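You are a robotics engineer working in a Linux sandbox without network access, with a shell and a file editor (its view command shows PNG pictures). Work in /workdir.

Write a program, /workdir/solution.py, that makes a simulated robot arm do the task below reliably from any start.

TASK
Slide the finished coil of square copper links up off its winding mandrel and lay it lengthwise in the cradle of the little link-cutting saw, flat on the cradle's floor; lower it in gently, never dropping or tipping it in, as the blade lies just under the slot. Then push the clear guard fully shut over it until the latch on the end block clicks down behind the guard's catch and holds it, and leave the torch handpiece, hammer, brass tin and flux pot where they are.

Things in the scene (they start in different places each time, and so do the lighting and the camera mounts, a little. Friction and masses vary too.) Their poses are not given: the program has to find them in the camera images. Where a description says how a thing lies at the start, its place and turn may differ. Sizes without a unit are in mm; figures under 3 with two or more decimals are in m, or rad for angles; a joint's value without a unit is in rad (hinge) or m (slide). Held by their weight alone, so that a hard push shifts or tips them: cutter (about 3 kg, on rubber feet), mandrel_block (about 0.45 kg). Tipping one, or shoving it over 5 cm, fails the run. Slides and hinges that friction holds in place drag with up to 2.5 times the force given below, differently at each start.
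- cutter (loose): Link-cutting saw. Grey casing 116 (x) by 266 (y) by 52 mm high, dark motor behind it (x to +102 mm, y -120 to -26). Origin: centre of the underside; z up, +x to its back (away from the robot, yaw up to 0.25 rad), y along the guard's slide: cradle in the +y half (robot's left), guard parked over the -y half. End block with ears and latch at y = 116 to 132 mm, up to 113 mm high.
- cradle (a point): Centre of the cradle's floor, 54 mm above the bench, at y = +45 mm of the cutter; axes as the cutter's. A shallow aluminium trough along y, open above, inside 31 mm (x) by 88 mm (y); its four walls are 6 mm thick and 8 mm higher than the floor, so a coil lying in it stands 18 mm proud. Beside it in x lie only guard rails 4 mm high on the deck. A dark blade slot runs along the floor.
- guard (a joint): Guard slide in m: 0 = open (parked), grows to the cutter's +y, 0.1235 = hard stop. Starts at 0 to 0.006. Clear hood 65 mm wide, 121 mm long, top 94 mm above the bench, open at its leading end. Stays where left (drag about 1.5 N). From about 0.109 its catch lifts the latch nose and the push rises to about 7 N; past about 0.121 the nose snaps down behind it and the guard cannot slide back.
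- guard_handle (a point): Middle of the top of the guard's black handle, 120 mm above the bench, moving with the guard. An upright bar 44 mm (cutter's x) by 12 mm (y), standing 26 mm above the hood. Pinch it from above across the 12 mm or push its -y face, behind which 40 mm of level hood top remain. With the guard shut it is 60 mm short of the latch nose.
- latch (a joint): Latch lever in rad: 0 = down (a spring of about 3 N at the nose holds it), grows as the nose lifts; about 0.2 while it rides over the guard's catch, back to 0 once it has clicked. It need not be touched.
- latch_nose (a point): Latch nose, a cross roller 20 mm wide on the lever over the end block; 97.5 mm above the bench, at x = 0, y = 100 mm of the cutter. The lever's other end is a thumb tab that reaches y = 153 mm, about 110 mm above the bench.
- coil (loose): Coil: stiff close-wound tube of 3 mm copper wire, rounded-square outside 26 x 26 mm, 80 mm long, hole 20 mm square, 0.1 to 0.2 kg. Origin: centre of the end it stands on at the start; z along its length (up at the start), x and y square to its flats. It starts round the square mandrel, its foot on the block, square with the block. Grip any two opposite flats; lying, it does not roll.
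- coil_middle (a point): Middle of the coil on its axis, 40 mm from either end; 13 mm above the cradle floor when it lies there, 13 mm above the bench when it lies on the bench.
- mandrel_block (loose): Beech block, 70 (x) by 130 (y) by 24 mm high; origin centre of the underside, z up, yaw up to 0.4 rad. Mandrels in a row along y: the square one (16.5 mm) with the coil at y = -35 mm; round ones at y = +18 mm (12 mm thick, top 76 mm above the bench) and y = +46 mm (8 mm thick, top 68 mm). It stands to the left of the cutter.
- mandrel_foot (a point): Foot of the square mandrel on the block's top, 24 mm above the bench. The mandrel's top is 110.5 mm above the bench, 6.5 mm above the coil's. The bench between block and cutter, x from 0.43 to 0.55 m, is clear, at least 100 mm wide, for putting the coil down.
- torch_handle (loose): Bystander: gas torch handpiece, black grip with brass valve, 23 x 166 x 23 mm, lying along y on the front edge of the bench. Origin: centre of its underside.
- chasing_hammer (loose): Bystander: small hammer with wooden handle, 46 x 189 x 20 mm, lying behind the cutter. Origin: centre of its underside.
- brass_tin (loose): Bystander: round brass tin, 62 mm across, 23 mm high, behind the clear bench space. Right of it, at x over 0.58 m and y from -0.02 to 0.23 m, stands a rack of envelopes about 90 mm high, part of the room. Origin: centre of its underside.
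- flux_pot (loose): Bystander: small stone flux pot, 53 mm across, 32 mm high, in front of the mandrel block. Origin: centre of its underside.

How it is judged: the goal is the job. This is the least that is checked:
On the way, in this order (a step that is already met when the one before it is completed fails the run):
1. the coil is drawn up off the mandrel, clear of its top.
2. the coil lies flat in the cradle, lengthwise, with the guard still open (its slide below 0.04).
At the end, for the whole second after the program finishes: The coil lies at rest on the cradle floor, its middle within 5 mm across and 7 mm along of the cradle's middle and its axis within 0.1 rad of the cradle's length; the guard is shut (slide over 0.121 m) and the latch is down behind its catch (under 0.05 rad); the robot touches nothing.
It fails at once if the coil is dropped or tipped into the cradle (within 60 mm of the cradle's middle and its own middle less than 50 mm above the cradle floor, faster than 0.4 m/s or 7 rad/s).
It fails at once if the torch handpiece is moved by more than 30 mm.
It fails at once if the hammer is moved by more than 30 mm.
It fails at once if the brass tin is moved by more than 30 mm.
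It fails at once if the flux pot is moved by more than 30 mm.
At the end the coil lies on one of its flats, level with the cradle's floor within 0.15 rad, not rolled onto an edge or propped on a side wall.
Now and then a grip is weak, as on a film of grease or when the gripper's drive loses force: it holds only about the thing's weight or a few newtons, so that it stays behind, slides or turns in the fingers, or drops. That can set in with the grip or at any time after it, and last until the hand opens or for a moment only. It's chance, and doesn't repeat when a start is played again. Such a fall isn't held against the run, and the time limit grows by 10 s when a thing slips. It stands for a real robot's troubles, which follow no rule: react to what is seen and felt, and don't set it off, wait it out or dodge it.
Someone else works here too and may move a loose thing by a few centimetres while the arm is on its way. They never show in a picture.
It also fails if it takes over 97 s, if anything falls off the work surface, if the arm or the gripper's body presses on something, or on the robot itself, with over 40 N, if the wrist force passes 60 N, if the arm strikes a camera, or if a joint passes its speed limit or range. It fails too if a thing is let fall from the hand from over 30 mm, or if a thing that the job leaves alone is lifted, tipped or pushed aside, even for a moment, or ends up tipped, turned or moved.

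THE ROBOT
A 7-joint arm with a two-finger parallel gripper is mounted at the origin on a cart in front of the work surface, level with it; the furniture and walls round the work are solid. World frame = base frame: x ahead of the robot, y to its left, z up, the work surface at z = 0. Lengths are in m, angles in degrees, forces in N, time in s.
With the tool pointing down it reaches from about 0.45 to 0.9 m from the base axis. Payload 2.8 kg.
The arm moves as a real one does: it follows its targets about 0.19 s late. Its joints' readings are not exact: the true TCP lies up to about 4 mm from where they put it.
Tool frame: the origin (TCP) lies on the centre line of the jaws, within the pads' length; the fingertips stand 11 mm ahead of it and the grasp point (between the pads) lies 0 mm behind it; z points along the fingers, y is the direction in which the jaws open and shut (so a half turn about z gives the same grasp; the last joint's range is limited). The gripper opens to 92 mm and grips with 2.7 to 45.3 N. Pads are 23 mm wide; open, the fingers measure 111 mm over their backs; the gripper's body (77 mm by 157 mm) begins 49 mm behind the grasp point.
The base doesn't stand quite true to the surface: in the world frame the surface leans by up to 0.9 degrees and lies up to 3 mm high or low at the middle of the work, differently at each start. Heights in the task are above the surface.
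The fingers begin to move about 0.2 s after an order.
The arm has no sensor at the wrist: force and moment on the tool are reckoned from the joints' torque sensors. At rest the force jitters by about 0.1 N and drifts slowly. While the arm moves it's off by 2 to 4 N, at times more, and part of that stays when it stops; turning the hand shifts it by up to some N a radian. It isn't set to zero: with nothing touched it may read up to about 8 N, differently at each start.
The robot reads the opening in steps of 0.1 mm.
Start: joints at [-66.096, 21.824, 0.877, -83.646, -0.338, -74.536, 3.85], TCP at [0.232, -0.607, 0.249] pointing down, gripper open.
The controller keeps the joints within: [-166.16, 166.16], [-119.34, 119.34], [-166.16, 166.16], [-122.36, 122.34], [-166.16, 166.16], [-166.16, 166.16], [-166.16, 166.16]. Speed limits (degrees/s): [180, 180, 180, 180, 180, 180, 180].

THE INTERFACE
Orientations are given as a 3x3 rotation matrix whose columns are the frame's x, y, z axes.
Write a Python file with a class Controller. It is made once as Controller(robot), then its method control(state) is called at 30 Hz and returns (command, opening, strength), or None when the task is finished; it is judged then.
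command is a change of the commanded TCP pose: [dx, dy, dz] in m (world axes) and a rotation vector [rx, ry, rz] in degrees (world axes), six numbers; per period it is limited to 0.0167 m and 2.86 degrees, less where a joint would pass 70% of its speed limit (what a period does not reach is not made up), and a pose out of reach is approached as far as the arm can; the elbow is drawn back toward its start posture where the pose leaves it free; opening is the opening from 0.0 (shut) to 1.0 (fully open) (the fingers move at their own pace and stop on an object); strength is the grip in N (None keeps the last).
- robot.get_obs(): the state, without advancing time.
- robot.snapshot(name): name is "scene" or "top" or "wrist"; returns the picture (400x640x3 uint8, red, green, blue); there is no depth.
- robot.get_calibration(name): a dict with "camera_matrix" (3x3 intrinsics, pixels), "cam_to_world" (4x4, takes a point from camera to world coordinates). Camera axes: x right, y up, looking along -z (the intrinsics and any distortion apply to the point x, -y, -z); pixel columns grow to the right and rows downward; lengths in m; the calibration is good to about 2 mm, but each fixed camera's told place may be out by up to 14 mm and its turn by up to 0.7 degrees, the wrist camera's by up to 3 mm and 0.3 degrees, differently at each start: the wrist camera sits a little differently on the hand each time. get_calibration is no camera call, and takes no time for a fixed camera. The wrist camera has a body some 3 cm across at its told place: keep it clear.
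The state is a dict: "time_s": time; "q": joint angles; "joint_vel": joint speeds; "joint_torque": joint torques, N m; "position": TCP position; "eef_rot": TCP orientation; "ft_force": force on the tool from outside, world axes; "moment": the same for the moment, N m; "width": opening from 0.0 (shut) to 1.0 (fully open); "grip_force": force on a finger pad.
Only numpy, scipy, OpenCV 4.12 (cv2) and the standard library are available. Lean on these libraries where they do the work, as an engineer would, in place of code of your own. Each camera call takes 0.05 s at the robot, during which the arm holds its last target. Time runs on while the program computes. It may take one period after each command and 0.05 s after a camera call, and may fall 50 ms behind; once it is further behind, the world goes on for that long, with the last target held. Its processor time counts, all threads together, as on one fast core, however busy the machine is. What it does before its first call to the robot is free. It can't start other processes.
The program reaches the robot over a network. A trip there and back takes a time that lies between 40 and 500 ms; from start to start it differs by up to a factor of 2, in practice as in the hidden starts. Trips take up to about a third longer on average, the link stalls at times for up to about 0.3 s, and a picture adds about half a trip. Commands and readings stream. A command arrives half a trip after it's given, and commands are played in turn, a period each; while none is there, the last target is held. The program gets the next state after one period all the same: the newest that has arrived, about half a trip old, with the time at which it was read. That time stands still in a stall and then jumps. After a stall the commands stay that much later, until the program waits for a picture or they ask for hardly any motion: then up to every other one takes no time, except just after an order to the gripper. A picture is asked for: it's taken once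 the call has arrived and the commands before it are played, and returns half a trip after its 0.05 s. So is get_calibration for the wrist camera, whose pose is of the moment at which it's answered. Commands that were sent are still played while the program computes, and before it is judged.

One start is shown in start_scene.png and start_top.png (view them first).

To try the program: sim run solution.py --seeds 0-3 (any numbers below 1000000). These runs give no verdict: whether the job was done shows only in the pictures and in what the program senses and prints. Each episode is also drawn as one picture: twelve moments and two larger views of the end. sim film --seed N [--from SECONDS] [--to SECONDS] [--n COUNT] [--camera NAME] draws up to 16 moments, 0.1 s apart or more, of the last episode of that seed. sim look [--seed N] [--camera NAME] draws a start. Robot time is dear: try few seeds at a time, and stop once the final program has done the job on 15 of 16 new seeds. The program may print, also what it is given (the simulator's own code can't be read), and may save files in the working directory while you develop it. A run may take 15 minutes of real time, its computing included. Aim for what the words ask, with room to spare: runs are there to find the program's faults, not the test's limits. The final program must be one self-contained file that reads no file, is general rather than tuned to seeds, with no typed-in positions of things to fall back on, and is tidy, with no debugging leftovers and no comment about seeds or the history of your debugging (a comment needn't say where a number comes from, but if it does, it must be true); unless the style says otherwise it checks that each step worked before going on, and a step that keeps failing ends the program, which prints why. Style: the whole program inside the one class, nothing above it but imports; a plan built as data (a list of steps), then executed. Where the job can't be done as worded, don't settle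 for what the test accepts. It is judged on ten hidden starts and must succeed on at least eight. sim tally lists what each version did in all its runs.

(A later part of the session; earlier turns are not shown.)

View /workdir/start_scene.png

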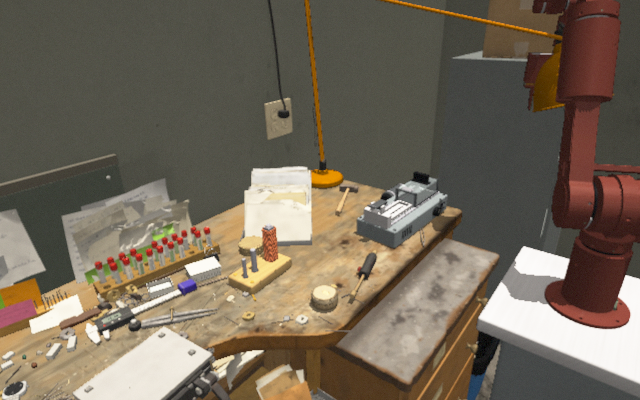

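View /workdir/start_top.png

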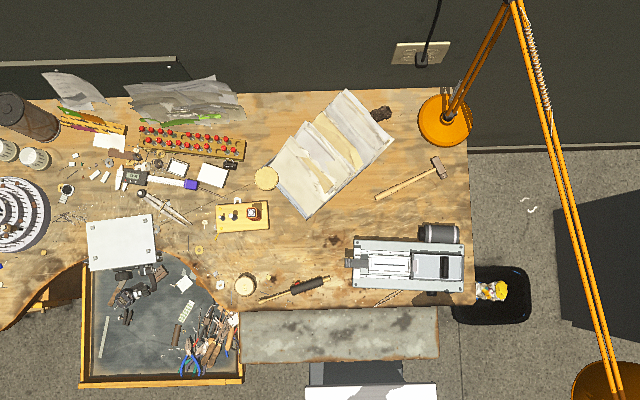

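```bash
cd /workdir; cat > solution.py <<'E'
from collections import Counter, namedtuple
from itertools import product

import cv2
import numpy as np
from scipy.ndimage import uniform_filter1d
from scipy.optimize import least_squares
from scipy.spatial.transform import Rotation


class Controller:
    """Takes a coil off its mandrel, lays it in the saw's cradle and latches the guard.

    The standing coil is gripped with the hand leaning far over, drawn off, turned level and laid
    on the bench. There it is gripped again from above and lowered into the cradle.

    Poses are 4x4 matrices in m and rad. The coil's frame has its origin in the coil's middle, x
    along it (down while it stands) and y across the flats that are gripped. The hand's yaw is the
    direction of its camera side; a positive lean tips the wrist to that side.
    """

    class Failure(Exception):
        """A step did not work; the message says why."""

    Step = namedtuple("Step", "name action needed resume_at")
    View = namedtuple("View", "image matrix camera hand free")

    RATE = 30
    MAX_FAILURES = 3
    POINT_DOWN = np.diag([1.0, -1.0, -1.0, 1.0])

    # Arm and hand.
    SHOULDER = np.array([0.0, 0.0, 0.2105])
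    UPPER_ARM, FOREARM, WRIST_OFFSET, TOOL_LENGTH = 0.4877, 0.4838, 0.04, 0.2844
    ELBOW_LIMIT, LAST_JOINT_LIMIT = np.radians(122.3), np.radians(155)
    FULL_OPENING, NARROW_OPENING = 0.092, 0.042
    FIRM_GRIP, LIGHT_GRIP = 35.0, 14.0
    BUMP_FORCE, TOUCH_FORCE, STOP_FORCE = 22.0, 5.0, 15.0
    HAND_BOXES = (((-0.058, -0.079, -0.145), (0.039, 0.079, -0.049)),    # body
                  ((0.051, -0.029, -0.152), (0.091, 0.011, -0.112)),     # camera
                  ((-0.030, -0.030, -0.230), (0.030, 0.030, -0.145)),    # last link
                  ((-0.075, -0.075, -0.350), (0.075, 0.075, -0.230)))    # wrist

    # The room: heights that clear the lamp and the things on the bench, and the free strip.
    OVER_LAMP, LOOK_HEIGHT, CARRY_HEIGHT = 0.56, 0.21, 0.128
    FREE_STRIP = (0.43, 0.55)
    RACK_BOXES = (((0.58, -0.02, 0.0), (0.66, 0.23, 0.09)), ((0.55, 0.13, 0.0), (0.58, 0.19, 0.04)))

    # The things, each in its own frame.
    COIL_HALF = np.array([0.040, 0.013, 0.013])
    COIL_CORNER = 0.005
    COIL_ON_BLOCK = np.array([0.0, -0.035, 0.064])
    BLOCK_BOXES = (((-0.035, -0.065, 0.0), (0.035, 0.065, 0.024)),
                   ((-0.006, 0.012, 0.0), (0.006, 0.024, 0.076)),
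                   ((-0.004, 0.042, 0.0), (0.004, 0.050, 0.068)))
    MANDREL_BOX = ((-0.008, -0.043, 0.0), (0.008, -0.027, 0.1105))
    SAW_BOXES = (((-0.058, -0.133, 0.0), (0.058, 0.133, 0.052)),     # casing
                 ((0.058, -0.120, 0.0), (0.102, -0.026, 0.056)),     # motor
                 ((-0.0215, -0.005, 0.0), (0.0215, 0.095, 0.062)),   # cradle
                 ((-0.038, 0.116, 0.0), (0.038, 0.132, 0.092)),      # end block
                 ((-0.016, 0.096, 0.0), (0.016, 0.153, 0.113)),      # latch
                 ((-0.033, -0.130, 0.0), (0.033, -0.002, 0.098)),    # parked hood
                 ((-0.022, -0.090, 0.0), (0.022, -0.071, 0.120)))    # its handle
    CRADLE = np.array([0.0, 0.045, 0.054])
    SCREWS = np.array([(side * x, y, z) for side in (-1, 1) for x, y, z in (
        (0.0298, 0.045, 0.0565), (0.0298, 0.1008, 0.0565),
        (0.051, 0.126, 0.052), (0.051, -0.126, 0.052))])
    SLOT = np.array([(0.0, y, 0.054) for y in np.linspace(0.013, 0.077, 9)])
    GUARD_TRAVEL = 0.1235
    HANDLE_BACK = -0.0895

    def __init__(self, robot):
        self.robot = robot
        self.state = robot.get_obs()
        self.target = self.to_angles(self.hand())
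        self.opening, self.strength = self.FULL_OPENING, self.FIRM_GRIP
        self.wrist_matrix = self.mount = None
        self.saw = self.block = self.coil = None
        self.held = None
        self.overview = None
        self.coil_views = []
        self.off_mandrel = False
        self.commands = self.execute(self.make_plan())

    def control(self, state):
        self.state = state
        command = next(self.commands, None)
        if command is None:
            return None
        return command, self.opening / self.FULL_OPENING, self.strength

    # ------------------------------------------------------------------ plan

    def make_plan(self):
        """Each step has an action that checks its own result, a condition under which it is
        needed, and the step at which the plan resumes if it fails."""
        def always():
            return True

        def holding():
            return self.held is not None

        def unseated():
            return not self.seated()

        table = (
            ("calibrate the wrist camera", self.calibrate, always, None),
            ("survey the bench", self.survey, always, None),
            ("cross over the lamp", self.cross_lamp, always, None),
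            ("find the saw", self.find_saw, always, None),
            ("put down what is held", self.lay_on_bench, holding, None),
            ("find the coil", self.find_coil, always, None),
            ("grip the standing coil", self.grip_standing, self.standing, "put down what is held"),
            ("draw the coil up", self.draw_up, holding, "put down what is held"),
            ("lay the coil on the bench", self.lay_on_bench, holding, "put down what is held"),
            ("grip the lying coil", self.grip_lying, unseated, "put down what is held"),
            ("carry the coil to the saw", self.carry_to_saw, holding, "put down what is held"),
            ("lower the coil into the cradle", self.lower_in, holding, "put down what is held"),
            ("check the coil's seat", self.check_seat, always, "put down what is held"),
            ("push the guard shut", self.push_guard, always, None),
            ("check the latch", self.check_latch, always, "push the guard shut"),
        )
        return [self.Step(name, action, needed, resume_at or name)
                for name, action, needed, resume_at in table]

    def execute(self, plan):
        names = [step.name for step in plan]
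        failures = Counter()
        index = 0
        while index < len(plan):
            step = plan[index]
            try:
                if step.needed():
                    yield from step.action()
                index += 1
            except self.Failure as failure:
                failures[step.name] += 1
                print(f"{self.state['time_s']:.1f} s: could not {step.name}: {failure}")
                if failures[step.name] >= self.MAX_FAILURES:
                    print(f"Stopped: '{step.name}' failed {self.MAX_FAILURES} times.")
                    return
                index = names.index(step.resume_at)
        print(f"{self.state['time_s']:.1f} s: the coil is in the cradle and the guard is latched.")

    # ------------------------------------------------------------------ steps

    def calibrate(self):
        """Corrects the wrist camera's told place by where it sees the finger pads."""
        yield from self.pause(0.1)
        told = self.robot.get_calibration("wrist")
        self.wrist_matrix = told["camera_matrix"]
        self.state = self.robot.get_obs()
        self.mount = np.linalg.inv(self.hand()) @ told["cam_to_world"]
        view = self.wrist_view()
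        self.mount = np.linalg.inv(self.fit_pads(view)) @ view.camera

    def survey(self):
        """Finds the saw roughly in the top camera while the arm is out of its way."""
        yield from self.pause(0.03)
        self.overview = self.fixed_view("top")
        self.saw = self.spot_saw(self.overview)

    def cross_lamp(self):
        start, goal = self.hand(), self.saw_lookout()
        yield from self.travel([self.at_height(start, self.OVER_LAMP),
                                self.hand_pose((goal[0, 3], max(goal[1, 3], -0.08), self.OVER_LAMP), 0.8),
                                goal], speed=0.42)

    def find_saw(self):
        yield from self.go([self.saw_lookout()])
        self.saw = self.fit_saw(self.wrist_view(), self.saw, 0.06)

    def find_coil(self):
        """Looks for the coil wherever it may be and works out how it stands or lies."""
        self.opening = self.FULL_OPENING
        if self.overview is not None:
            guess = self.spot_coil(self.overview)
            self.overview = None
        else:
            yield from self.rise(self.LOOK_HEIGHT - 0.04)
            here = self.hand()[:3, 3] if self.coil is None else self.coil[:3, 3]
            yield from self.go([self.hand_pose((max(here[0], 0.45), here[1] + 0.03, 0.32), np.pi / 2)])
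            guess = self.spot_coil(self.wrist_view())
        for camera in ("top", "scene"):
            if guess is None:
                guess = self.spot_coil(self.fixed_view(camera))
        if guess is None:
            raise self.Failure("no camera sees it")
        place = (max(guess[0], 0.44), guess[1] + 0.015, self.LOOK_HEIGHT - 0.02)
        yield from self.go([self.hand_pose(place, np.pi / 2)])
        view = self.wrist_view()
        self.set_coil(self.recognise_coil(view))
        self.coil_views = [view]

    def grip_standing(self):
        self.coil, grasp = self.choose_standing_grasp()
        self.opening = self.FULL_OPENING
        yield from self.grip(grasp, stand_offs=(0.075, 0.012))

    def draw_up(self):
        """Lifts the standing coil clear of the mandrel; if it slides in the fingers, puts it back."""
        start, gripped = self.hand(), self.held
        lift = self.saw[2, 3] + self.CARRY_HEIGHT - (self.coil[2, 3] - self.COIL_HALF[0])
        if (yield from self.move([self.shifted(start, z=lift)], speed=0.07, limit=12.0)):
            yield from self.release()
            raise self.Failure("it binds on the mandrel")
        yield from self.settle()
        self.held = self.fit_held(self.wrist_view())
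        sag = (start @ (gripped - self.held))[2, 3]
        if sag > 0.008:
            yield from self.touch_down(self.shifted(start, z=sag), margin=0.008)
            yield from self.release()
            raise self.Failure(f"it slid {sag * 1000:.0f} mm in the fingers")
        self.off_mandrel = True

    def lay_on_bench(self):
        """Turns the held coil level and lays it on the free strip. If it has swung down in the
        fingers, its low end is set down first and the rest is lowered about that end."""
        spot, hand = self.choose_spot()
        clear = self.saw[2, 3] + self.CARRY_HEIGHT + 0.03
        yield from self.rise(clear)
        height = max(self.target[2], clear)
        yield from self.go([self.at_height(hand, height), self.shifted(hand, z=0.085)], speed=0.16)
        self.held = self.fit_held(self.wrist_view())
        axis = np.linalg.inv(spot) @ hand @ self.held[:, 0]
        droop = np.arctan2(-axis[2], axis[0])
        edge = self.pose(self.COIL_HALF * (np.sign(droop), 0, -1))
        in_coil = np.linalg.inv(edge) @ np.linalg.inv(self.held)
        arc = [hand.copy() for _ in range(7)]
        for pose, angle in zip(arc, np.linspace(droop, 0.0, len(arc))):
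            pose[:3, 3] = (spot @ edge @ self.pose(pitch=angle) @ in_coil)[:3, 3]
        end = arc[-1]
        end[2, 3] = max(end[2, 3], spot[2, 3] + 0.003)
        if abs(droop) > 0.12:
            yield from self.travel([self.at_height(arc[0], self.target[2]), self.shifted(arc[0], z=0.004)], speed=0.08)
            self.strength = self.LIGHT_GRIP
            yield from self.travel([self.shifted(pose, z=0.002) for pose in arc], speed=0.05)
        yield from self.touch_down(end, margin=0.009)
        rest = self.hand()
        yield from self.release()
        self.coil = self.shifted(spot, z=rest[2, 3] - end[2, 3])
        self.coil_views = []
        yield from self.travel([self.shifted(rest, z=0.05)])

    def grip_lying(self):
        self.coil, grasp = self.choose_lying_grasp()
        yield from self.grip(grasp, stand_offs=(0.07, 0.02))

    def carry_to_saw(self):
        hand = self.cradle_hand()
        height = hand[2, 3] + self.CARRY_HEIGHT - self.CRADLE[2]
        yield from self.go([self.at_height(self.hand(), height + 0.012), self.at_height(hand, height)], speed=0.16)
        self.look_with_coil()

    def lower_in(self):
        rim = 0.016
        for _ in range(3):
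            before = self.cradle_hand()
            yield from self.go([self.at_height(before, self.target[2]), self.shifted(before, z=rim)], speed=0.1)
            self.look_with_coil()
            hand = self.cradle_hand()
            if np.linalg.norm(hand[:2, 3] - before[:2, 3]) < 0.005:
                break
            yield from self.rise(hand[2, 3] + self.CARRY_HEIGHT - self.CRADLE[2])
        else:
            raise self.Failure("the cradle keeps shifting")
        yield from self.travel([self.shifted(hand, z=rim - 0.003)], speed=0.03)
        short = yield from self.touch_down(hand, margin=0.005)
        if short > 0.0045:
            raise self.Failure(f"it met something {short * 1000:.0f} mm above the floor")
        self.coil = self.hand() @ self.held
        yield from self.release()

    def check_seat(self):
        self.opening = self.FULL_OPENING if self.target[2] > 0.15 else self.opening
        yield from self.rise(0.13)
        self.opening = self.FULL_OPENING
        yield from self.go([self.saw @ self.hand_pose((0.0, 0.02, 0.18), np.pi / 2)])
        view = self.wrist_view()
        self.saw = self.fit_saw(view, self.saw, 0.04)
        self.coil = self.recognise_coil(view, self.saw @ self.pose(self.CRADLE + (0, 0, 0.013), np.pi / 2))
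        if not self.seated():
            raise self.Failure("it does not lie flat in the cradle")

    def push_guard(self):
        """Pushes the back of the guard's handle with the shut fingers up to the hard stop."""
        lean = -0.2
        ahead = (self.pose(pitch=lean) @ self.POINT_DOWN @ (0.0115, 0.0, 0.011, 1.0))[0]

        def pushing(slide, height=0.118):
            return self.saw @ self.hand_pose((0.0, self.HANDLE_BACK + slide - ahead, height), np.pi / 2, lean)

        yield from self.rise(0.155)
        self.opening = 0.0
        yield from self.go([pushing(-0.012, 0.155)])
        self.saw = self.fit_saw(self.wrist_view(), self.saw, 0.04)
        yield from self.travel([pushing(-0.012, 0.150)])
        if (yield from self.move([pushing(-0.012)], speed=0.06, limit=8.0)):
            raise self.Failure("the fingers met something behind the handle")
        yield from self.settle()
        self.strength = self.FIRM_GRIP
        rest = self.state["ft_force"]
        stopped = yield from self.move([pushing(self.GUARD_TRAVEL - 0.008)], speed=0.06, limit=self.STOP_FORCE + 3)
        if not stopped:
            yield from self.move([pushing(self.GUARD_TRAVEL + 0.005)], speed=0.007, limit=self.STOP_FORCE, rest=rest)
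        slide = (np.linalg.inv(self.saw) @ self.hand())[1, 3] + ahead - self.HANDLE_BACK
        yield from self.travel([pushing(slide - 0.015), pushing(slide - 0.015, 0.16)], limit=np.inf)
        if slide < self.GUARD_TRAVEL - 0.005:
            raise self.Failure(f"it jams after {slide * 1000:.0f} mm")

    def check_latch(self):
        self.opening = self.FULL_OPENING
        yield from self.go([self.saw_lookout()])
        view = self.wrist_view()

    # ------------------------------------------------------------------ handling the coil

    def grip(self, grasp, stand_offs):
        """Closes in on the coil along the fingers, looking at each stand-off, and grips it.
        `grasp` is the hand's pose in the coil's frame."""
        stage = 0
        for _ in range(len(stand_offs) + 4):
            hand = self.coil @ grasp @ self.pose((0, 0, -stand_offs[stage]))
            if stage == 0:
                yield from self.go([self.at_height(hand, max(hand[2, 3], self.target[2] - 0.03)), hand])
            else:
                yield from self.go([hand], speed=0.1, limit=9.0)
            if self.track_coil(self.wrist_view()):
                yield from self.travel([self.hand() @ self.pose((0, 0, stand_offs[stage] - stand_offs[0]))])
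                stage = 0
            else:
                stage += 1
            if stage == len(stand_offs):
                break
        else:
            raise self.Failure("it keeps moving")
        self.opening = self.NARROW_OPENING
        yield from self.go([self.coil @ grasp], speed=0.05, limit=9.0)
        self.strength = self.FIRM_GRIP
        yield from self.work_fingers(0.0)
        width, force = self.width(), self.state["grip_force"]
        if abs(width - 2 * self.COIL_HALF[1]) > 0.003 or force < self.FIRM_GRIP / 2:
            yield from self.release()
            raise self.Failure(f"the fingers closed to {width * 1000:.1f} mm with {force:.0f} N")
        self.held = np.linalg.inv(grasp)

    def release(self):
        """Eases the fingers off the coil, so that it settles between them."""
        self.held = None
        start = self.width()
        for self.opening in np.linspace(start - 0.001, start + 0.003, 8):
            yield np.zeros(6)
        yield from self.work_fingers(self.NARROW_OPENING + 0.006)

    def touch_down(self, hand, margin):
        """Lowers the coil until it is felt to land; returns how far above `hand` that was."""
        landed = yield from self.move([self.shifted(hand, z=margin)], speed=0.07 if self.target[2] - hand[2, 3] > 0.03 else 0.02,
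                                      limit=self.TOUCH_FORCE + 3)
        if not landed:
            landed = yield from self.move([self.shifted(hand, z=-margin)], speed=0.008, limit=self.TOUCH_FORCE)
        yield from self.settle()
        return self.state["position"][2] - hand[2, 3]

    def look_with_coil(self):
        view = self.wrist_view()
        self.held = self.fit_held(view)
        self.saw = self.fit_saw(view, self.saw, 0.05)
        in_coil = np.linalg.inv(self.held)
        if not (0.006 < in_coil[2, 3] < 0.019 and abs(in_coil[0, 3]) < 0.02 and -0.15 < in_coil[0, 2] < 0.45):
            raise self.Failure("it has shifted in the fingers")

    def cradle_hand(self):
        """The hand's pose that puts the held coil on the cradle's floor."""
        seat = self.saw @ self.pose(self.CRADLE + (0, 0, self.COIL_HALF[2]), np.pi / 2)
        for roll in (0.0, -0.02, -0.04, -0.06):
            hand = seat @ self.pose(roll=roll) @ np.linalg.inv(self.held)
            if self.reach_margin(hand) > 0.001:
                return hand
        raise self.Failure("the cradle is out of reach with this grip")

    def standing(self):
        return abs(self.coil[2, 0]) > 0.75

    def seated(self):
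        coil = np.linalg.inv(self.saw) @ self.coil
        offset = coil[:3, 3] - self.CRADLE - (0, 0, self.COIL_HALF[2])
        return bool(np.all(np.abs(offset) < (0.004, 0.006, 0.005)) and np.all(np.abs(coil[(0, 2), 0]) < 0.08))

    def set_coil(self, coil):
        """Notes the coil's pose and, while it is still on the mandrel, the block's."""
        self.coil = coil
        if not self.off_mandrel and self.standing():
            yaw = (np.arctan2(coil[1, 1], coil[0, 1]) + np.pi / 4) % (np.pi / 2) - np.pi / 4
            self.block = self.pose((*coil[:2, 3], self.saw[2, 3] + self.COIL_ON_BLOCK[2]), yaw) @ self.pose(-self.COIL_ON_BLOCK)

    def track_coil(self, view):
        """Updates the coil's pose from a new view; returns whether the coil has moved."""
        seen = self.recognise_coil(view, self.coil)
        if (abs(seen[2, 0]) > 0.75) != self.standing():
            raise self.Failure("it does not lie as expected")
        turns = [seen @ self.pose(roll=k * np.pi / 2) for k in range(4)] + [seen @ self.pose(yaw=np.pi)]
        seen = max(turns, key=lambda pose: np.sum(pose[:3, :3] * self.coil[:3, :3]))
        moved = np.linalg.norm(seen[:3, 3] - self.coil[:3, 3]) > 0.012 or seen[:3, 0] @ self.coil[:3, 0] < 0.98
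        self.coil_views = [view] if moved else self.coil_views + [view]
        self.set_coil(self.fit_coil(self.coil_views, seen, (3, 2)))
        return moved

    # ------------------------------------------------------------------ choosing hand poses

    def saw_lookout(self):
        return self.saw @ self.hand_pose((0.0, 0.03, 0.24), np.pi / 2)

    def choose_standing_grasp(self):
        """The flats and lean with most room; returns the coil's frame and the hand's pose in it."""
        cloud = self.obstacles(mandrel=self.off_mandrel)
        options = []
        for quarter, (lean, bonus) in product(range(4), ((1.05, 0.01), (0.8, 0.0))):
            coil = self.coil @ self.pose(roll=quarter * np.pi / 2)
            grasp = self.hand_pose((-0.020, 0.0, 0.0075), 0.0, lean - np.pi / 2)
            hand = coil @ grasp
            if self.reach_margin(hand) > 0.005:
                room = self.clearance(hand, cloud, self.FULL_OPENING)
                options.append((min(room, 0.004) * 10 + bonus + 0.02 * coil[1, 2], room, coil, grasp))
        return self.best(options, "there is no room for the hand")

    def choose_lying_grasp(self):
        """A grasp from above that has room here and puts the cradle within reach."""
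        cloud = self.obstacles()
        seat = self.saw @ self.pose(self.CRADLE + (0, 0, self.COIL_HALF[2]), np.pi / 2)
        options = []
        for yaw, lean, along in product((0.0, np.pi), (0.0, -0.1, -0.2, -0.3), (0.0, -0.012, 0.012)):
            coil = self.coil @ self.pose(yaw=yaw)
            grasp = self.hand_pose((along, 0.0, 0.0095 - 0.009 * lean), 0.0, lean)
            if self.reach_margin(coil @ grasp) > 0.002:
                room = self.clearance(coil @ grasp, cloud, self.NARROW_OPENING)
                reach = min(self.reach_margin(seat @ grasp), 0.008)
                score = min(room, 0.004) * 10 + reach * 2 + 0.01 * lean - 0.5 * abs(along) + 0.003 * coil[1, 0]
                options.append((score, room, coil, grasp))
        return self.best(options, "there is no room for the fingers")

    def choose_spot(self):
        """Where on the free strip to lay the coil; returns its pose there and the hand's."""
        cloud = self.obstacles()
        in_coil = np.linalg.inv(self.held)
        lean = np.clip(-np.arcsin(in_coil[0, 2]), -0.8, 0.0) if in_coil[2, 2] < 0 else 0.0
        grasp = self.hand_pose(in_coil[:3, 3], 0.0, lean)
        from_above = self.hand_pose((0.0, 0.0, 0.01), 0.0)
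        saw_end = (self.saw @ (0.0, 0.133, 0.0, 1.0))[1]
        options = []
        for x, y, turn in product(np.arange(self.FREE_STRIP[0] + 0.02, self.FREE_STRIP[1] - 0.03, 0.02),
                                  saw_end + np.arange(0.07, 0.2, 0.015), (-0.5, -0.25, 0.0, 0.25)):
            spot = self.pose((x, y, self.saw[2, 3] + self.COIL_HALF[2]), np.pi / 2 + turn)
            hand = spot @ grasp
            if min(self.reach_margin(hand), self.reach_margin(spot @ from_above)) < 0.008:
                continue
            room = min(self.clearance(hand, cloud, self.NARROW_OPENING),
                       self.distance(cloud, spot, [(-self.COIL_HALF, self.COIL_HALF)]) - 0.012,
                       self.clearance(spot @ from_above, cloud, self.NARROW_OPENING))
            options.append((min(room, 0.03) - 0.01 * abs(turn) - 0.05 * abs(x - np.mean(self.FREE_STRIP)), room, spot, hand))
        return self.best(options, "there is no free place on the bench")

    def best(self, options, complaint):
        """The rest of the best-scoring (score, room, ...) option among those that have room."""
        options = [option for option in options if option[1] > 0.0]
        if not options:
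            raise self.Failure(complaint)
        return max(options, key=lambda option: option[0])[2:]

    def obstacles(self, mandrel=True):
        """Points on the tops of the saw, the block and the rack."""
        things = [(self.saw, self.SAW_BOXES), (np.eye(4), self.RACK_BOXES)]
        if self.block is not None:
            things.append((self.block, self.BLOCK_BOXES + (self.MANDREL_BOX,) * mandrel))
        points = []
        for pose, boxes in things:
            for low, high in boxes:
                xs, ys = (np.linspace(a, b, 2 + int((b - a) / 0.014)) for a, b in zip(low[:2], high[:2]))
                points.append(self.apply(pose, np.array(list(product(xs, ys, high[2:])))))
        return np.vstack(points)

    def clearance(self, hand, cloud, opening):
        half = opening / 2
        fingers = (((-0.012, half, -0.049), (0.012, half + 0.011, 0.011)),
                   ((-0.012, -half - 0.011, -0.049), (0.012, -half, 0.011)))
        return self.distance(cloud, hand, self.HAND_BOXES + fingers)

    def distance(self, cloud, pose, boxes):
        """The least distance from the points to boxes in the frame `pose`; 0 if one is inside."""
        points = self.apply(np.linalg.inv(pose), cloud)
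        gaps = (np.maximum(np.maximum(low - points, points - high), 0.0) for low, high in np.array(boxes))
        return np.sqrt(min(np.einsum("ij,ij->i", gap, gap).min() for gap in gaps))

    def reach_margin(self, hand):
        """How far the wrist is outside the sphere that the folded elbow cannot reach into."""
        tool = hand[:3, 2]
        pivot = hand[:3, 3] - self.TOOL_LENGTH * tool - self.SHOULDER
        wrist = pivot
        for _ in range(3):
            span, radius = np.linalg.norm(wrist), np.hypot(*wrist[:2])
            cosine = (span ** 2 + self.FOREARM ** 2 - self.UPPER_ARM ** 2) / (2 * span * self.FOREARM)
            slope = np.arctan2(wrist[2], radius) - np.arccos(min(cosine, 1.0))
            forearm = np.array([*(wrist[:2] / radius * np.cos(slope)), np.sin(slope)])
            hinge = np.cross(forearm, tool)
            hinge /= np.linalg.norm(hinge)
            wrist = pivot + self.WRIST_OFFSET * hinge
        if -hinge @ hand[:3, 1] < np.cos(self.LAST_JOINT_LIMIT) or span > 0.93:
            return -1.0
        return span - np.sqrt(self.UPPER_ARM ** 2 + self.FOREARM ** 2
                              + 2 * self.UPPER_ARM * self.FOREARM * np.cos(self.ELBOW_LIMIT))

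    # ------------------------------------------------------------------ moving

    def move(self, poses, speed, limit, rest=None):
        """Moves through the poses with rounded corners. Stops and returns True if the force on
        the hand changes by more than `limit`."""
        knots = np.array([self.target] + [self.to_angles(pose) for pose in poses])
        steps = np.diff(knots, axis=0)
        spans = np.maximum(np.linalg.norm(steps[:, :3], axis=1) / speed, np.linalg.norm(steps[:, 3:], axis=1) / 1.1)
        times = np.concatenate([[0.0], np.cumsum(spans + 1e-6)]) * self.RATE
        blend = 4 if speed > 0.04 else 1
        ticks = np.arange(1 - blend, np.ceil(times[-1]) + blend + 1)
        path = np.column_stack([np.interp(ticks, times, column) for column in knots.T])
        path = uniform_filter1d(path, 2 * blend + 1, axis=0, mode="nearest")
        rest = self.state["ft_force"] if rest is None else rest
        force = rest
        for point in path:
            force = (force + self.state["ft_force"]) / 2
            if self.feel(force - rest, steps[-1, :3], limit):
                yield from self.halt()
                return True
            yield self.command(point)
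            self.check_hold()
        return False

    def feel(self, force, direction, limit):
        """Whether the force resists the motion by more than `limit`, or is a bump from any side."""
        against = -force @ direction / max(np.linalg.norm(direction), 1e-9)
        return against > limit or np.linalg.norm(force) > max(limit, self.BUMP_FORCE)

    def halt(self):
        """Takes the target back to where the hand is."""
        for point in np.linspace(self.target, self.to_angles(self.hand()), 2 + int(
                np.linalg.norm(self.target[:3] - self.state["position"]) / 0.008))[1:]:
            yield self.command(point)

    def travel(self, poses, speed=0.25, limit=BUMP_FORCE):
        if (yield from self.move(poses, speed, limit)):
            yield from self.settle()
            raise self.Failure("the hand met something on its way")

    def go(self, poses, speed=0.25, limit=BUMP_FORCE):
        """Travels and comes to rest at the last pose, making up for motion the arm left out."""
        for _ in range(2):
            yield from self.travel(poses, speed, limit)
            yield from self.settle()
            if np.linalg.norm(self.target[:3] - self.state["position"]) < 0.004:
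                return
            self.target, poses = self.to_angles(self.hand()), poses[-1:]

    def rise(self, height):
        if self.target[2] < height - 0.002:
            yield from self.travel([self.at_height(self.to_pose(self.target), height)], speed=0.16, limit=np.inf)

    def settle(self):
        """Waits until fresh readings show the hand at rest."""
        yield from self.pause(0.25)
        readings = []
        for _ in range(2 * self.RATE):
            readings.append(self.state)
            earlier = [old for old in readings if old["time_s"] <= self.state["time_s"] - 0.09]
            if earlier and np.linalg.norm(self.state["position"] - earlier[-1]["position"]) < 0.0005:
                return
            yield from self.pause(0.03)

    def work_fingers(self, opening):
        """Orders an opening and waits until the fingers are there or have stopped on something."""
        self.opening = opening
        start = self.state["time_s"]
        while self.state["time_s"] < start + 1.3:
            yield np.zeros(6)
            gripping = opening == 0.0 and self.state["grip_force"] > 0.8 * self.strength
            if gripping or abs(self.width() - opening) < 0.003:
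                return

    def pause(self, seconds):
        for _ in range(round(seconds * self.RATE)):
            yield np.zeros(6)
            self.check_hold()

    def check_hold(self):
        if self.held is not None and self.width() < 0.02:
            self.coil, self.held, self.opening = self.hand() @ self.held, None, self.NARROW_OPENING
            raise self.Failure("it slipped out of the fingers")

    def command(self, point):
        turn = self.to_pose(point)[:3, :3] @ self.to_pose(self.target)[:3, :3].T
        shift, self.target = point[:3] - self.target[:3], point
        return np.concatenate([shift, Rotation.from_matrix(turn).as_rotvec(degrees=True)])

    def hand(self):
        pose = np.eye(4)
        pose[:3, :3], pose[:3, 3] = self.state["eef_rot"], self.state["position"]
        return pose

    def width(self):
        return self.state["width"] * self.FULL_OPENING

    # ------------------------------------------------------------------ pictures

    def fixed_view(self, name):
        told = self.robot.get_calibration(name)
        image = self.robot.snapshot(name).astype(np.float32)
        return self.View(image, told["camera_matrix"], told["cam_to_world"], None, np.ones(image.shape[:2], np.uint8))

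    def wrist_view(self):
        """A wrist picture, with a mask of the pixels that the hand does not hide."""
        image = self.robot.snapshot("wrist").astype(np.float32)
        self.state = self.robot.get_obs()
        hand, half = self.hand(), self.width() / 2
        view = self.View(image, self.wrist_matrix, hand @ self.mount, hand, np.ones(image.shape[:2], np.uint8))
        parts = [list(product((-0.012, 0.0125), (side * (half - 0.001), side * (half + 0.008)), (0.012,)))
                 + list(product((-0.012, 0.0125), (side * (half - 0.001), side * (half + 0.014)), (-0.05,)))
                 for side in (-1, 1)]
        parts += [list(product((-0.012, 0.0125), (side * half, side * (half + 0.06)), (-0.044, -0.06))) for side in (-1, 1)]
        parts.append(list(product((-0.03, 0.0205), (-0.1, 0.1), (-0.068,))))
        for part in parts:
            self.fill(view.free, self.project(view, self.apply(hand, np.array(part))), 0)
        return view

    def project(self, view, points):
        local = (points - view.camera[:3, 3]) @ view.camera[:3, :3] * (1, -1, -1)
        return local[..., :2] / local[..., 2:] * np.diag(view.matrix)[:2] + view.matrix[:2, 2]

    def unproject(self, view, pixel, height):
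        ray = view.camera[:3, :3] @ (np.linalg.solve(view.matrix, (*pixel, 1.0)) * (1, -1, -1))
        return view.camera[:3, 3] + ray * (height - view.camera[2, 3]) / ray[2]

    def rectify(self, view, image, plane, corner, size, pitch):
        """`image` as seen square on in the xy plane of `plane`: columns along x, rows along y."""
        frame = np.float32([(0, 0), (size[0], 0), (0, size[1]), size])
        points = np.column_stack([corner + frame * pitch, np.zeros(4)])
        warp = cv2.getPerspectiveTransform(frame, np.float32(self.project(view, self.apply(plane, points))))
        return cv2.warpPerspective(image, warp, size, flags=cv2.INTER_LINEAR | cv2.WARP_INVERSE_MAP)

    @staticmethod
    def fill(mask, pixels, value):
        outline = cv2.convexHull(np.clip(pixels * 16, -1e5, 1e5).astype(np.int32))
        cv2.fillConvexPoly(mask, outline, value, shift=4)

    @staticmethod
    def sample(image, pixels):
        pixels = np.float32(pixels)
        return cv2.remap(image, pixels[..., 0], pixels[..., 1], cv2.INTER_LINEAR)

    @staticmethod
    def hues(rgb):
        """log(red/green) and log(green/blue), which shadows leave much the same."""
        logs = np.log(rgb + 6.0)
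        return logs[..., 0] - logs[..., 1], logs[..., 1] - logs[..., 2]

    def redness(self, rgb):
        return self.hues(rgb)[0]

    def copperness(self, rgb):
        red, yellow = self.hues(rgb)
        return np.minimum(red - 0.35 * yellow, 0.4)

    def find_edges(self, view, pose, points, normals, radius, quality, least):
        """Searches along the outward normals for where `quality` of the colour drops. Returns
        (view, points, normals, pixels) for the model points whose edge was found."""
        offsets = np.arange(-radius - 1.5, radius + 1.6, 0.5)
        rays = self.project(view, self.apply(pose, points))[:, None] + offsets[:, None] * normals[:, None]
        colours = uniform_filter1d(self.sample(view.image, rays), 3, axis=1)
        level = quality(colours)
        drop = level[:, :-6] - level[:, 6:]
        contrast = np.linalg.norm(colours[:, 2:-4] - colours[:, 4:-2], axis=2)
        score = np.maximum(drop, 0.0) * np.sqrt(contrast) * self.sample(view.free, rays)[:, 3:-3]
        peak = score.argmax(axis=1)
        weight = (score * (np.abs(np.arange(score.shape[1]) - peak[:, None]) <= 3)) ** 2
        found = (weight * offsets[3:-3]).sum(axis=1) / (weight.sum(axis=1) + 1e-9)
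        rows, middle = np.arange(len(points)), len(offsets) // 2
        good = (drop[rows, peak] > least) & (self.sample(view.free, rays)[:, middle - 3:middle + 4].min(axis=1) > 0)
        pixels = rays[:, middle] + found[:, None] * normals
        return view, points[good], normals[good], pixels[good]

    def refine(self, pose, spread, measure, radii):
        """Fits a pose to image features. `spread` says how far it may be out along and about its
        own axes (0: not at all); `measure(pose, radius)` lists what `find_edges` returns.
        Returns the pose and the number of features that agree with it."""
        spread = np.array(spread)
        loose = spread > 0
        change = np.zeros(loose.sum())

        def changed(values):
            six = np.zeros(6)
            six[loose] = values * spread[loose]
            return pose @ self.pose(six[:3], *six[:2:-1])

        def misses(values, features):
            trial = changed(values)
            return np.concatenate([((self.project(view, self.apply(trial, points)) - pixels) * normals).sum(axis=1)
                                   for view, points, normals, pixels in features] + [values])

        for radius in radii:
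            features = measure(changed(change), radius)
            fit = least_squares(misses, change, args=(features,), loss="cauchy", f_scale=radius / 3, max_nfev=8, ftol=1e-3)
            change = fit.x
        return changed(change), int(np.sum(np.abs(fit.fun[:-len(change)]) < 1.5))

    # ------------------------------------------------------------------ seeing the hand and the saw

    def fit_pads(self, view):
        """The hand's pose from the borders between the green pads and the red fingers."""
        half = self.width() / 2
        borders = [np.linspace(start, end, 16) for side in (-1, 1) for start, end in (
            ((0.01074, side * (half + 0.0028), 0.006), (0.01074, side * (half + 0.0028), -0.02)),
            ((0.006, side * (half + 0.0031), -0.0288), (-0.006, side * (half + 0.0031), -0.0288)))]
        normals = []
        for border in borders:
            start, end = self.project(view, self.apply(view.hand, border[[0, -1]]))
            normal = np.array([end[1] - start[1], start[0] - end[0]]) / np.linalg.norm(end - start)
            normals += [normal * np.sign(normal[0] * -border[0, 1])] * len(border)
        points, normals = np.vstack(borders), np.array(normals)
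        view = view._replace(free=np.ones_like(view.free))
        hand, agreeing = self.refine(
            view.hand, (0.003, 0.003, 0.003, 0, 0, 0),
            lambda pose, radius: [self.find_edges(view, pose, points, normals, radius, self.redness, 0.2)], (14, 8, 4, 3))
        if agreeing < 0.7 * len(points):
            raise self.Failure("the finger pads are not seen")
        return hand

    def spot_saw(self, view):
        """The saw's rough pose, by matching its greys and its outline to the top picture."""
        pitch, corner, half = 0.003, np.array([0.22, -0.45]), 58
        picture = self.rectify(view, view.image, self.pose((0, 0, 0.07)), corner, (180, 280), pitch)
        grey = np.float32(np.clip(1.6 - 4 * (1 - picture.min(axis=2) / (picture.max(axis=2) + 1)), 0, 1))
        light = picture.mean(axis=2)
        shades = (0.75, 0.35, 1.0, 0.95, 0.45, 0.75, 0.1)
        options = []
        for yaw in np.arange(-0.36, 0.37, 0.04):
            outline, shading = np.zeros((2, 2 * half + 1, 2 * half + 1), np.float32)
            shading += 0.65
            for (low, high), shade in zip(self.SAW_BOXES, shades):
                corners = self.apply(self.pose(yaw=yaw), np.array(list(product(*zip(low, high)))))[:, :2] / pitch + half
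                self.fill(outline, corners, 1.0)
                self.fill(shading, corners, shade)
            match = sum(cv2.matchTemplate(image, template[:, 20:-16], cv2.TM_CCOEFF_NORMED)
                        for image, template in ((grey, outline), (light, shading))) / 2
            _, score, _, place = cv2.minMaxLoc(match)
            options.append((score, (*(corner + np.add(place, (half - 20, half)) * pitch), 0.0), yaw))
        score, origin, yaw = max(options)
        if score < 0.45:
            raise self.Failure("the top camera does not show the saw")
        return self.pose(origin, yaw)

    def fit_saw(self, view, guess, search):
        """The saw's pose from its screw heads and blade slot, up to `search` from `guess`."""
        pitch, corner, size = 0.0005, np.array([-0.14, -0.22]), (560, 880)
        plane = guess @ self.pose((0, 0, self.CRADLE[2]))
        neutral = (sum(self.hues(cv2.blur(view.image, (3, 3)))) < 0.38) * view.free
        neutral = self.rectify(view, np.float32(neutral), plane, corner, size, pitch) > 0.99
        light = self.rectify(view, np.log(view.image.mean(axis=2) + 10), plane, corner, size, pitch)
        ring = cv2.circle(np.zeros((21, 21), np.uint8), (10, 10), 10, 1)
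        blurred = cv2.GaussianBlur(light, None, 2.0)
        spots = np.maximum(cv2.erode(blurred, ring) - blurred, 0) * neutral
        blurred = cv2.GaussianBlur(light, None, 1.0, sigmaY=4.0)
        lines = np.maximum(cv2.erode(blurred, ring[10:11, :]) - blurred, 0) * neutral

        def on_map(pose, points):
            """Where the lines of sight to the saw's points cross the rectified picture."""
            eye, *seen = self.apply(np.linalg.inv(plane), np.vstack([view.camera[:3, 3], self.apply(pose, points)]))
            seen = np.array(seen)
            return ((eye + (seen - eye) * eye[2] / (eye[2] - seen[:, 2:]))[:, :2] - corner) / pitch

        votes = [(cv2.blur(cv2.dilate(np.minimum(image / full, 1.0), np.ones((7, 7))), (5, 5)) * weight, points)
                 for image, full, weight, points in ((spots, 0.15, 1.0, self.SCREWS), (lines, 0.7, 0.3, self.SLOT))]
        reach = 2 * round(search / pitch / 2)
        options = []
        for turn in np.arange(-0.24, 0.241, 0.02):
            trial = guess @ self.pose(self.CRADLE, turn) @ self.pose(-self.CRADLE)
            tally = sum(cv2.getRectSubPix(image, (2 * reach + 1, 2 * reach + 1), tuple(place))
                        for image, points in votes for place in on_map(trial, points))
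            _, score, _, place = cv2.minMaxLoc(tally)
            options.append((score - abs(turn), turn, (np.array(place) - reach) * pitch))
        _, turn, shift = max(options, key=lambda option: option[0])
        start = guess @ self.pose(self.CRADLE + (*shift, 0), turn) @ self.pose(-self.CRADLE)

        def measure(pose, radius):
            rows = []
            for image, points, least, window in ((spots, self.SCREWS, 0.06, (19, 19)), (lines, self.SLOT, 0.3, (15, 1))):
                for point, place in zip(points, on_map(pose, points)):
                    patch = cv2.getRectSubPix(image, window, tuple(place))
                    if patch.max() > least:
                        moments = cv2.moments(np.maximum(patch - patch.max() / 2, 0))
                        centre = place + np.array([moments["m10"], moments["m01"]]) / moments["m00"] - np.array(window) // 2
                        pixel, beside = self.project(view, self.apply(plane, np.array(
                            [(*(corner + (centre + (step, 0)) * pitch), 0.0) for step in (0, 1)])))
                        across = (beside - pixel) / np.linalg.norm(beside - pixel)
                        rows.append((point, across, pixel))
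                        if window[1] > 1:
                            rows.append((point, across[::-1] * (-1, 1), pixel))
            if len(rows) < 6:
                raise self.Failure("the saw's screws and slot are not seen")
            return [(view, *map(np.array, zip(*rows)))]

        saw, agreeing = self.refine(start, (0.02, 0.02, 0.005, 0, 0, 0.1), measure, (4, 2))
        if agreeing < 7:
            raise self.Failure("the saw's screws and slot do not fit")
        return saw

    # ------------------------------------------------------------------ seeing the coil

    def coil_shape(self):
        """Corner points of the coil's rounded-square ends."""
        angles = np.concatenate([np.linspace(0, np.pi / 2, 4) + k * np.pi / 2 for k in range(4)])
        centres = np.repeat([(1, 1), (-1, 1), (-1, -1), (1, -1)], 4, axis=0) * (self.COIL_HALF[1] - self.COIL_CORNER)
        section = centres + self.COIL_CORNER * np.column_stack([np.cos(angles), np.sin(angles)])
        return np.array([(end, y, z) for end in (-self.COIL_HALF[0], self.COIL_HALF[0]) for y, z in section])

    def copper_blobs(self, view):
        """Outlines of the copper-coloured patches, largest first."""
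        red, yellow = self.hues(cv2.GaussianBlur(view.image, None, 1.0))
        mask = np.uint8((red - 0.35 * yellow > 0.22) & (yellow > 0.4 * red) & (yellow < 1.3 * red)) * view.free
        size = 3 if view.hand is None else 7
        mask = cv2.morphologyEx(mask, cv2.MORPH_CLOSE, np.ones((size, size)))
        mask = cv2.morphologyEx(mask, cv2.MORPH_OPEN, np.ones((2, 2)))
        outlines = cv2.findContours(mask, cv2.RETR_EXTERNAL, cv2.CHAIN_APPROX_SIMPLE)[0]
        return sorted((cv2.convexHull(outline) for outline in outlines), key=cv2.contourArea, reverse=True)

    def coil_blob(self, view):
        """The largest copper patch that is over the bench and no bigger than the coil can look."""
        for outline in self.copper_blobs(view):
            place = self.unproject(view, cv2.minAreaRect(outline)[0], 0.04)
            scale = np.linalg.norm(place - view.camera[:3, 3]) / view.matrix[0, 0]
            if 0.3 < place[0] < 0.75 and -0.27 < place[1] < 0.55 and 0.0004 < cv2.contourArea(outline) * scale ** 2 < 0.008:
                return outline, place
        return None, None

    def spot_coil(self, view):
        return self.coil_blob(view)[1]

    def overlap(self, view, outline, coil):
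        """Intersection over union of a patch and the visible part of a coil at `coil`."""
        seen, drawn = np.zeros((2, *view.free.shape), np.uint8)
        cv2.fillConvexPoly(seen, outline, 1)
        self.fill(drawn, self.project(view, self.apply(coil, self.coil_shape())), 1)
        return cv2.countNonZero(seen & drawn & view.free) / max(cv2.countNonZero((seen | drawn) & view.free), 1)

    def coil_outline(self, view, coil, radius):
        """Finds the copper's edge around the outline of a coil at `coil`."""
        shape = self.coil_shape()
        pixels = self.project(view, self.apply(coil, shape))
        hull = cv2.convexHull(np.float32(pixels), returnPoints=False).ravel()
        points, normals = [], []
        for a, b in zip(hull, np.roll(hull, -1)):
            along = pixels[b] - pixels[a]
            length = np.linalg.norm(along)
            count = round(length / 3)
            points += [shape[a] + (shape[b] - shape[a]) * (k + 0.5) / count for k in range(count)]
            normals += [(along[1] / length, -along[0] / length)] * count
        return self.find_edges(view, coil, np.array(points), np.array(normals), radius, self.copperness, 0.08)

    def fit_coil(self, views, guess, radii, spread=None):
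        """Fits the coil's outline. One that is nearly upright or level is taken to be quite so."""
        if spread is None:
            side = guess[:3, 1]
            pitch = np.arctan2(-guess[2, 0], guess[2, 2])
            square = np.round(pitch / (np.pi / 2)) * np.pi / 2
            resting = abs(pitch - square) < 0.1 or abs(guess[2, 0]) > 0.75
            if abs(guess[2, 0]) > 0.75:
                square, spread = np.pi / 2, (0.01, 0.01, 0.01, 0.2, 0, 0)
            else:
                spread = (0.01, 0.01, 0.01, 0, 0 if resting else 0.1, 0.2)
            guess = self.pose(guess[:3, 3], np.arctan2(-side[0], side[1]), square if resting else pitch)
        return self.refine(guess, spread, lambda coil, radius: [self.coil_outline(view, coil, radius) for view in views], radii)[0]

    def recognise_coil(self, view, expected=None):
        """The coil's pose in a wrist view: as expected if that fits, else the best of all ways
        in which it could stand, lie or lean."""
        outline, _ = self.coil_blob(view)
        if outline is None:
            raise self.Failure("the wrist camera does not see it")

        def score(coil):
            return self.overlap(view, outline, coil)

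        fits = []
        if expected is not None and score(expected) > 0.5:
            fits.append(self.fit_coil([view], expected, (10, 5, 3)))
        if not fits or score(fits[0]) < 0.88:
            moments = cv2.moments(outline)
            centre = np.array([moments["m10"], moments["m01"]]) / moments["m00"]
            length = 0.5 * np.arctan2(2 * moments["mu11"], moments["mu20"] - moments["mu02"])
            along = self.unproject(view, centre + (np.cos(length), np.sin(length)), 0.0) - self.unproject(view, centre, 0.0)
            yaw = np.arctan2(along[1], along[0])
            families = (product((0.04, 0.064, 0.09), np.arange(4) * np.pi / 8, (np.pi / 2,)),
                        product((0.013, 0.037, 0.07, 0.107), (yaw - 0.1, yaw, yaw + 0.1), (0.0,)),
                        product((0.027, 0.045, 0.075), (yaw,), (-0.6, -0.3, -0.12, 0.12, 0.3, 0.6)))
            for family in families:
                starts = [self.pose(self.unproject(view, centre, self.saw[2, 3] + height), *angles) for height, *angles in family]
                fits.append(self.fit_coil([view], max(starts, key=score), (12, 6, 3)))
        coil = max(fits, key=lambda fit: score(fit) - 0.015 * (0.01 < abs(fit[2, 0]) < 0.99))
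        if score(coil) < 0.7:
            raise self.Failure("the copper in view does not have the coil's shape")
        return coil

    def fit_held(self, view):
        """The coil's pose in the hand; between the pads it can only slide and swing."""
        outlines = self.copper_blobs(view)
        if not outlines:
            raise self.Failure("the coil is not seen in the hand")

        def score(coil):
            return self.overlap(view, outlines[0], coil)

        coil = self.fit_coil([view], view.hand @ self.held, (6, 3), (0.003, 0.001, 0.001, 0, 0.01, 0.01))
        if score(coil) < 0.88:
            starts = [view.hand @ self.pose(pitch=swing) @ self.held @ self.pose((slide, 0, sink))
                      for swing, slide, sink in product(np.arange(-1.8, 0.7, 0.2), (-0.01, 0.0, 0.01, 0.02), (0.0, -0.005))]
            fits = [self.fit_coil([view], start, (12, 6, 3), (0.01, 0.001, 0.003, 0, 0.2, 0.01))
                    for start in sorted(starts, key=score)[-3:]]
            best = max(fits, key=score)
            coil = best if score(best) > score(coil) + 0.02 else coil
        held = np.linalg.inv(view.hand) @ coil
        along = held[:3, 0]
        return self.pose(held[:3, 3] * (1, 0, 1), pitch=np.arctan2(-along[2], along[0])) @ self.POINT_DOWN

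    # ------------------------------------------------------------------ poses

    @staticmethod
    def pose(place=(0.0, 0.0, 0.0), yaw=0.0, pitch=0.0, roll=0.0):
        pose = np.eye(4)
        pose[:3, :3] = Rotation.from_euler("ZYX", (yaw, pitch, roll)).as_matrix()
        pose[:3, 3] = place
        return pose

    def hand_pose(self, place, yaw, lean=0.0, roll=0.0):
        return self.pose(place, yaw, lean, roll) @ self.POINT_DOWN

    def to_angles(self, hand):
        return np.concatenate([hand[:3, 3], Rotation.from_matrix((hand @ self.POINT_DOWN)[:3, :3]).as_euler("ZYX")])

    def to_pose(self, angles):
        return self.hand_pose(angles[:3], *angles[3:])

    def shifted(self, pose, z):
        return self.at_height(pose, pose[2, 3] + z)

    @staticmethod
    def at_height(pose, height):
        pose = pose.copy()
        pose[2, 3] = height
        return pose

    @staticmethod
    def apply(pose, points):
        return points @ pose[:3, :3].T + pose[:3, 3]
E
cat > dev/t1.py <<'E'
from dev.u import *
import time,sys
from solution import Controller as C
from scipy.spatial.transform import Rotation as Rot
class R:
    def __init__(s,o,d): s.o=o;s.d=d
    def get_obs(s): return s.o
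    def snapshot(s,n): return s.d[n][0]
    def get_calibration(s,n): return s.d[n][1]
def six(p): return np.r_[p[:3,3]*1e3,Rot.from_matrix(p[:3,:3]).as_euler('ZYX',degrees=True)].round(1)
import warnings;warnings.simplefilter('ignore',UserWarning)
for o,d in starts():
    c=C(R(o,d));t=time.time();list(c.calibrate());t1=time.time();list(c.survey());t2=time.time()
    print(six(c.mount)[:3],six(c.saw),c.spot_coil(c.overview),c.spot_coil(c.fixed_view('scene')),round(t1-t,2),round(t2-t1,2))
log,P=pickle.load(open('dev/d/p1.pkl','rb'))
r=R(P[2][3],dict(wrist=P[2][1:3],top=P[0][1:3]));c=C(r);list(c.calibrate());list(c.survey());g=c.saw
T0=np.linalg.inv(c.hand())@P[2][2]['cam_to_world']
def view(i):
    H=P[i][2]['cam_to_world']@np.linalg.inv(T0);r.o=dict(P[i][3],position=H[:3,3],eef_rot=H[:3,:3]);r.d['wrist']=P[i][1:3];return c.wrist_view()
for i in(3,4,5,6):
    t=time.time();c.saw=c.fit_saw(view(i),g,.06);print(i,six(c.saw),time.time()-t)
out=[];V=[]
for i in(7,8,9,11,12,15):
    v=view(i);V.append(v);t=time.time()
    try:p=c.recognise_coil(v)
    except C.Failure as e: print(i,e);continue
    print(i,six(p),c.overlap(v,c.coil_blob(v)[0],p),time.time()-t)
    im=cv2.resize((v.image*(.6+.4*v.free[...,None])+60*(1-v.free[...,None])).astype('u1')[...,::-1],None,fx=3,fy=3,interpolation=cv2.INTER_CUBIC)
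    px=(c.project(v,c.apply(p,c.coil_shape()))*3+1).astype('i4');cv2.polylines(im,[cv2.convexHull(px)],1,(255,255,0));cv2.polylines(im,[c.coil_blob(v)[0]*3+1],1,(0,255,0))
    u=int(np.clip(px[:,0].mean()-300,0,1300));out.append(im[:1150,u:u+600])
print(six(c.fit_coil(V[:5],p,(6,3,2))))
cv2.imwrite('/tmp/a.png',np.hstack(out))
c.set_coil(p);t=time.time();c.coil,g=c.choose_standing_grasp();print(c.to_angles(c.coil@g),time.time()-t);c.held=np.linalg.inv(g);t=time.time();s,h=c.choose_spot();print(six(s),c.to_angles(h),c.clearance(h,c.obstacles(),.042),time.time()-t)
for st,_ in log[::60]:
    c.state=st;q4=np.radians(st['q'][3]);print(round(c.reach_margin(c.hand()),4),round(np.sqrt(.4877**2+.4838**2+2*.4877*.4838*np.cos(q4))-.4688,4),st['q'].round())
E
python3 -m dev.t1
```

```text
[  72.2   -8.7 -131.9] [ 469.  -141.     0.    11.5    0.     0. ] None [0.5874 0.2217 0.04  ] 0.05 0.11
[  71.8   -5.7 -132.2] [472.  -30.    0.   13.8   0.    0. ] None [0.568  0.2899 0.04  ] 0.02 0.08
[  73.    -8.1 -132.9] [ 469.  -111.     0.   -11.5    0.     0. ] None [0.5533 0.3077 0.04  ] 0.02 0.09
[  70.5   -7.8 -131.5] [ 469.  -102.     0.     4.6    0.     0. ] None [0.5444 0.2649 0.04  ] 0.02 0.09
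[  70.    -7.7 -134.9] [502.  -84.    0.  -11.5   0.    0. ] None [0.6059 0.2492 0.04  ] 0.02 0.07
[  68.6   -8.4 -133.7] [454.  -72.    0.   -6.9   0.    0. ] None [0.5175 0.2564 0.04  ] 0.01 0.07
[  70.7   -8.6 -130.3] [ 472.  -105.     0.    -2.3    0.     0. ] None [0.6281 0.2879 0.04  ] 0.02 0.08
[  70.7   -6.9 -132. ] [451.  -54.    0.   -6.9   0.    0. ] None [0.5287 0.3141 0.04  ] 0.02 0.07
[  71.4   -6.6 -131.9] [460.  -72.    0.    9.2   0.    0. ] None [0.6187 0.2437 0.04  ] 0.02 0.07
[  70.7   -8.9 -131.8] [ 454.  -117.     0.   -11.5    0.     0. ] None [0.5474 0.2494 0.04  ] 0.02 0.07
[  72.4   -5.9 -134.1] [ 466.  -105.     0.    -9.2    0.     0. ] None [0.5669 0.2482 0.04  ] 0.02 0.08
[  73.    -8.5 -133.5] [ 418.  -108.     0.    -9.2    0.     0. ] None [0.5454 0.2739 0.04  ] 0.02 0.09
3 [483.3 -46.  -10.6  13.    0.    0. ] 0.12051200866699219
4 [481.4 -45.   -9.2  12.9   0.    0. ] 0.1003715991973877
5 [481.6 -44.9  -7.1  12.7   0.    0. ] 0.10660028457641602
6 [480.9 -43.6  -7.6  13.1   0.    0. ] 0.1130671501159668
7 [548.8 299.6  46.3  86.   90.    0. ] 0.918905715681485 0.1266765594482422
8 [554.4 298.4  53.4  86.1  90.    0. ] 0.894619831036016 0.2042841911315918
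9 [553.6 297.7  51.8  86.2  90.    0. ] 0.8940754039497307 0.1889352798461914
11 [555.1 281.8  49.4  25.5  90.    0. ] 0.8979251132840448 0.1811063289642334
12 [554.7 277.4  50.2 -13.1  90.    0. ] 0.7964060409099598 0.1152031421661377
15 [557.3 307.2  51.1  12.1  90.    0. ] 0.8854354897000362 0.13223624229431152
[553.3 301.5  55.2  10.   90.    0. ]
[ 0.5557  0.3145  0.0711  1.782   1.05   -0.    ] 0.010474443435668945
[450.  276.    5.4  90.    0.    0. ] [ 0.45    0.256   0.0129  1.5708 -0.5208  0.    ] 0.021000000000000088 0.18507814407348633
0.2554 0.2543 [-66.  22.   1. -84.  -0. -74.   4.]
0.3549 0.353 [ -66.   15.    2.  -64.   -1. -100.    5.]
0.3485 0.3368 [ -43.    2.   17.  -68.   -1. -110.  -15.]
0.2325 0.2173 [-12.   0.  18. -90.  -0. -90. -65.]
0.0955 0.0921 [  -2.    4.    3. -109.   -0.  -67.  -98.]
0.0479 0.0488 [   6.    8.   -1. -116.    0.  -57.  -89.]
0.0749 0.0831 [   9.    5.   -8. -111.    1.  -64.   -9.]
0.2053 0.2 [ 29.  19.   5. -93.  -2. -68.  24.]
0.2074 0.1964 [ 24.  19.  11. -94.  -4. -68. -46.]
0.2059 0.2003 [ 29.  19.   5. -93.  -2. -68. -56.]
0.244 0.2421 [ 39.  28.   2. -86. -13. -77. -45.]
0.3475 0.3517 [  54.   55.   -5.  -65.  -32. -109.  -37.]
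0.1877 0.192 [ 33.  16.  -4. -94.   7. -67. -65.]
```

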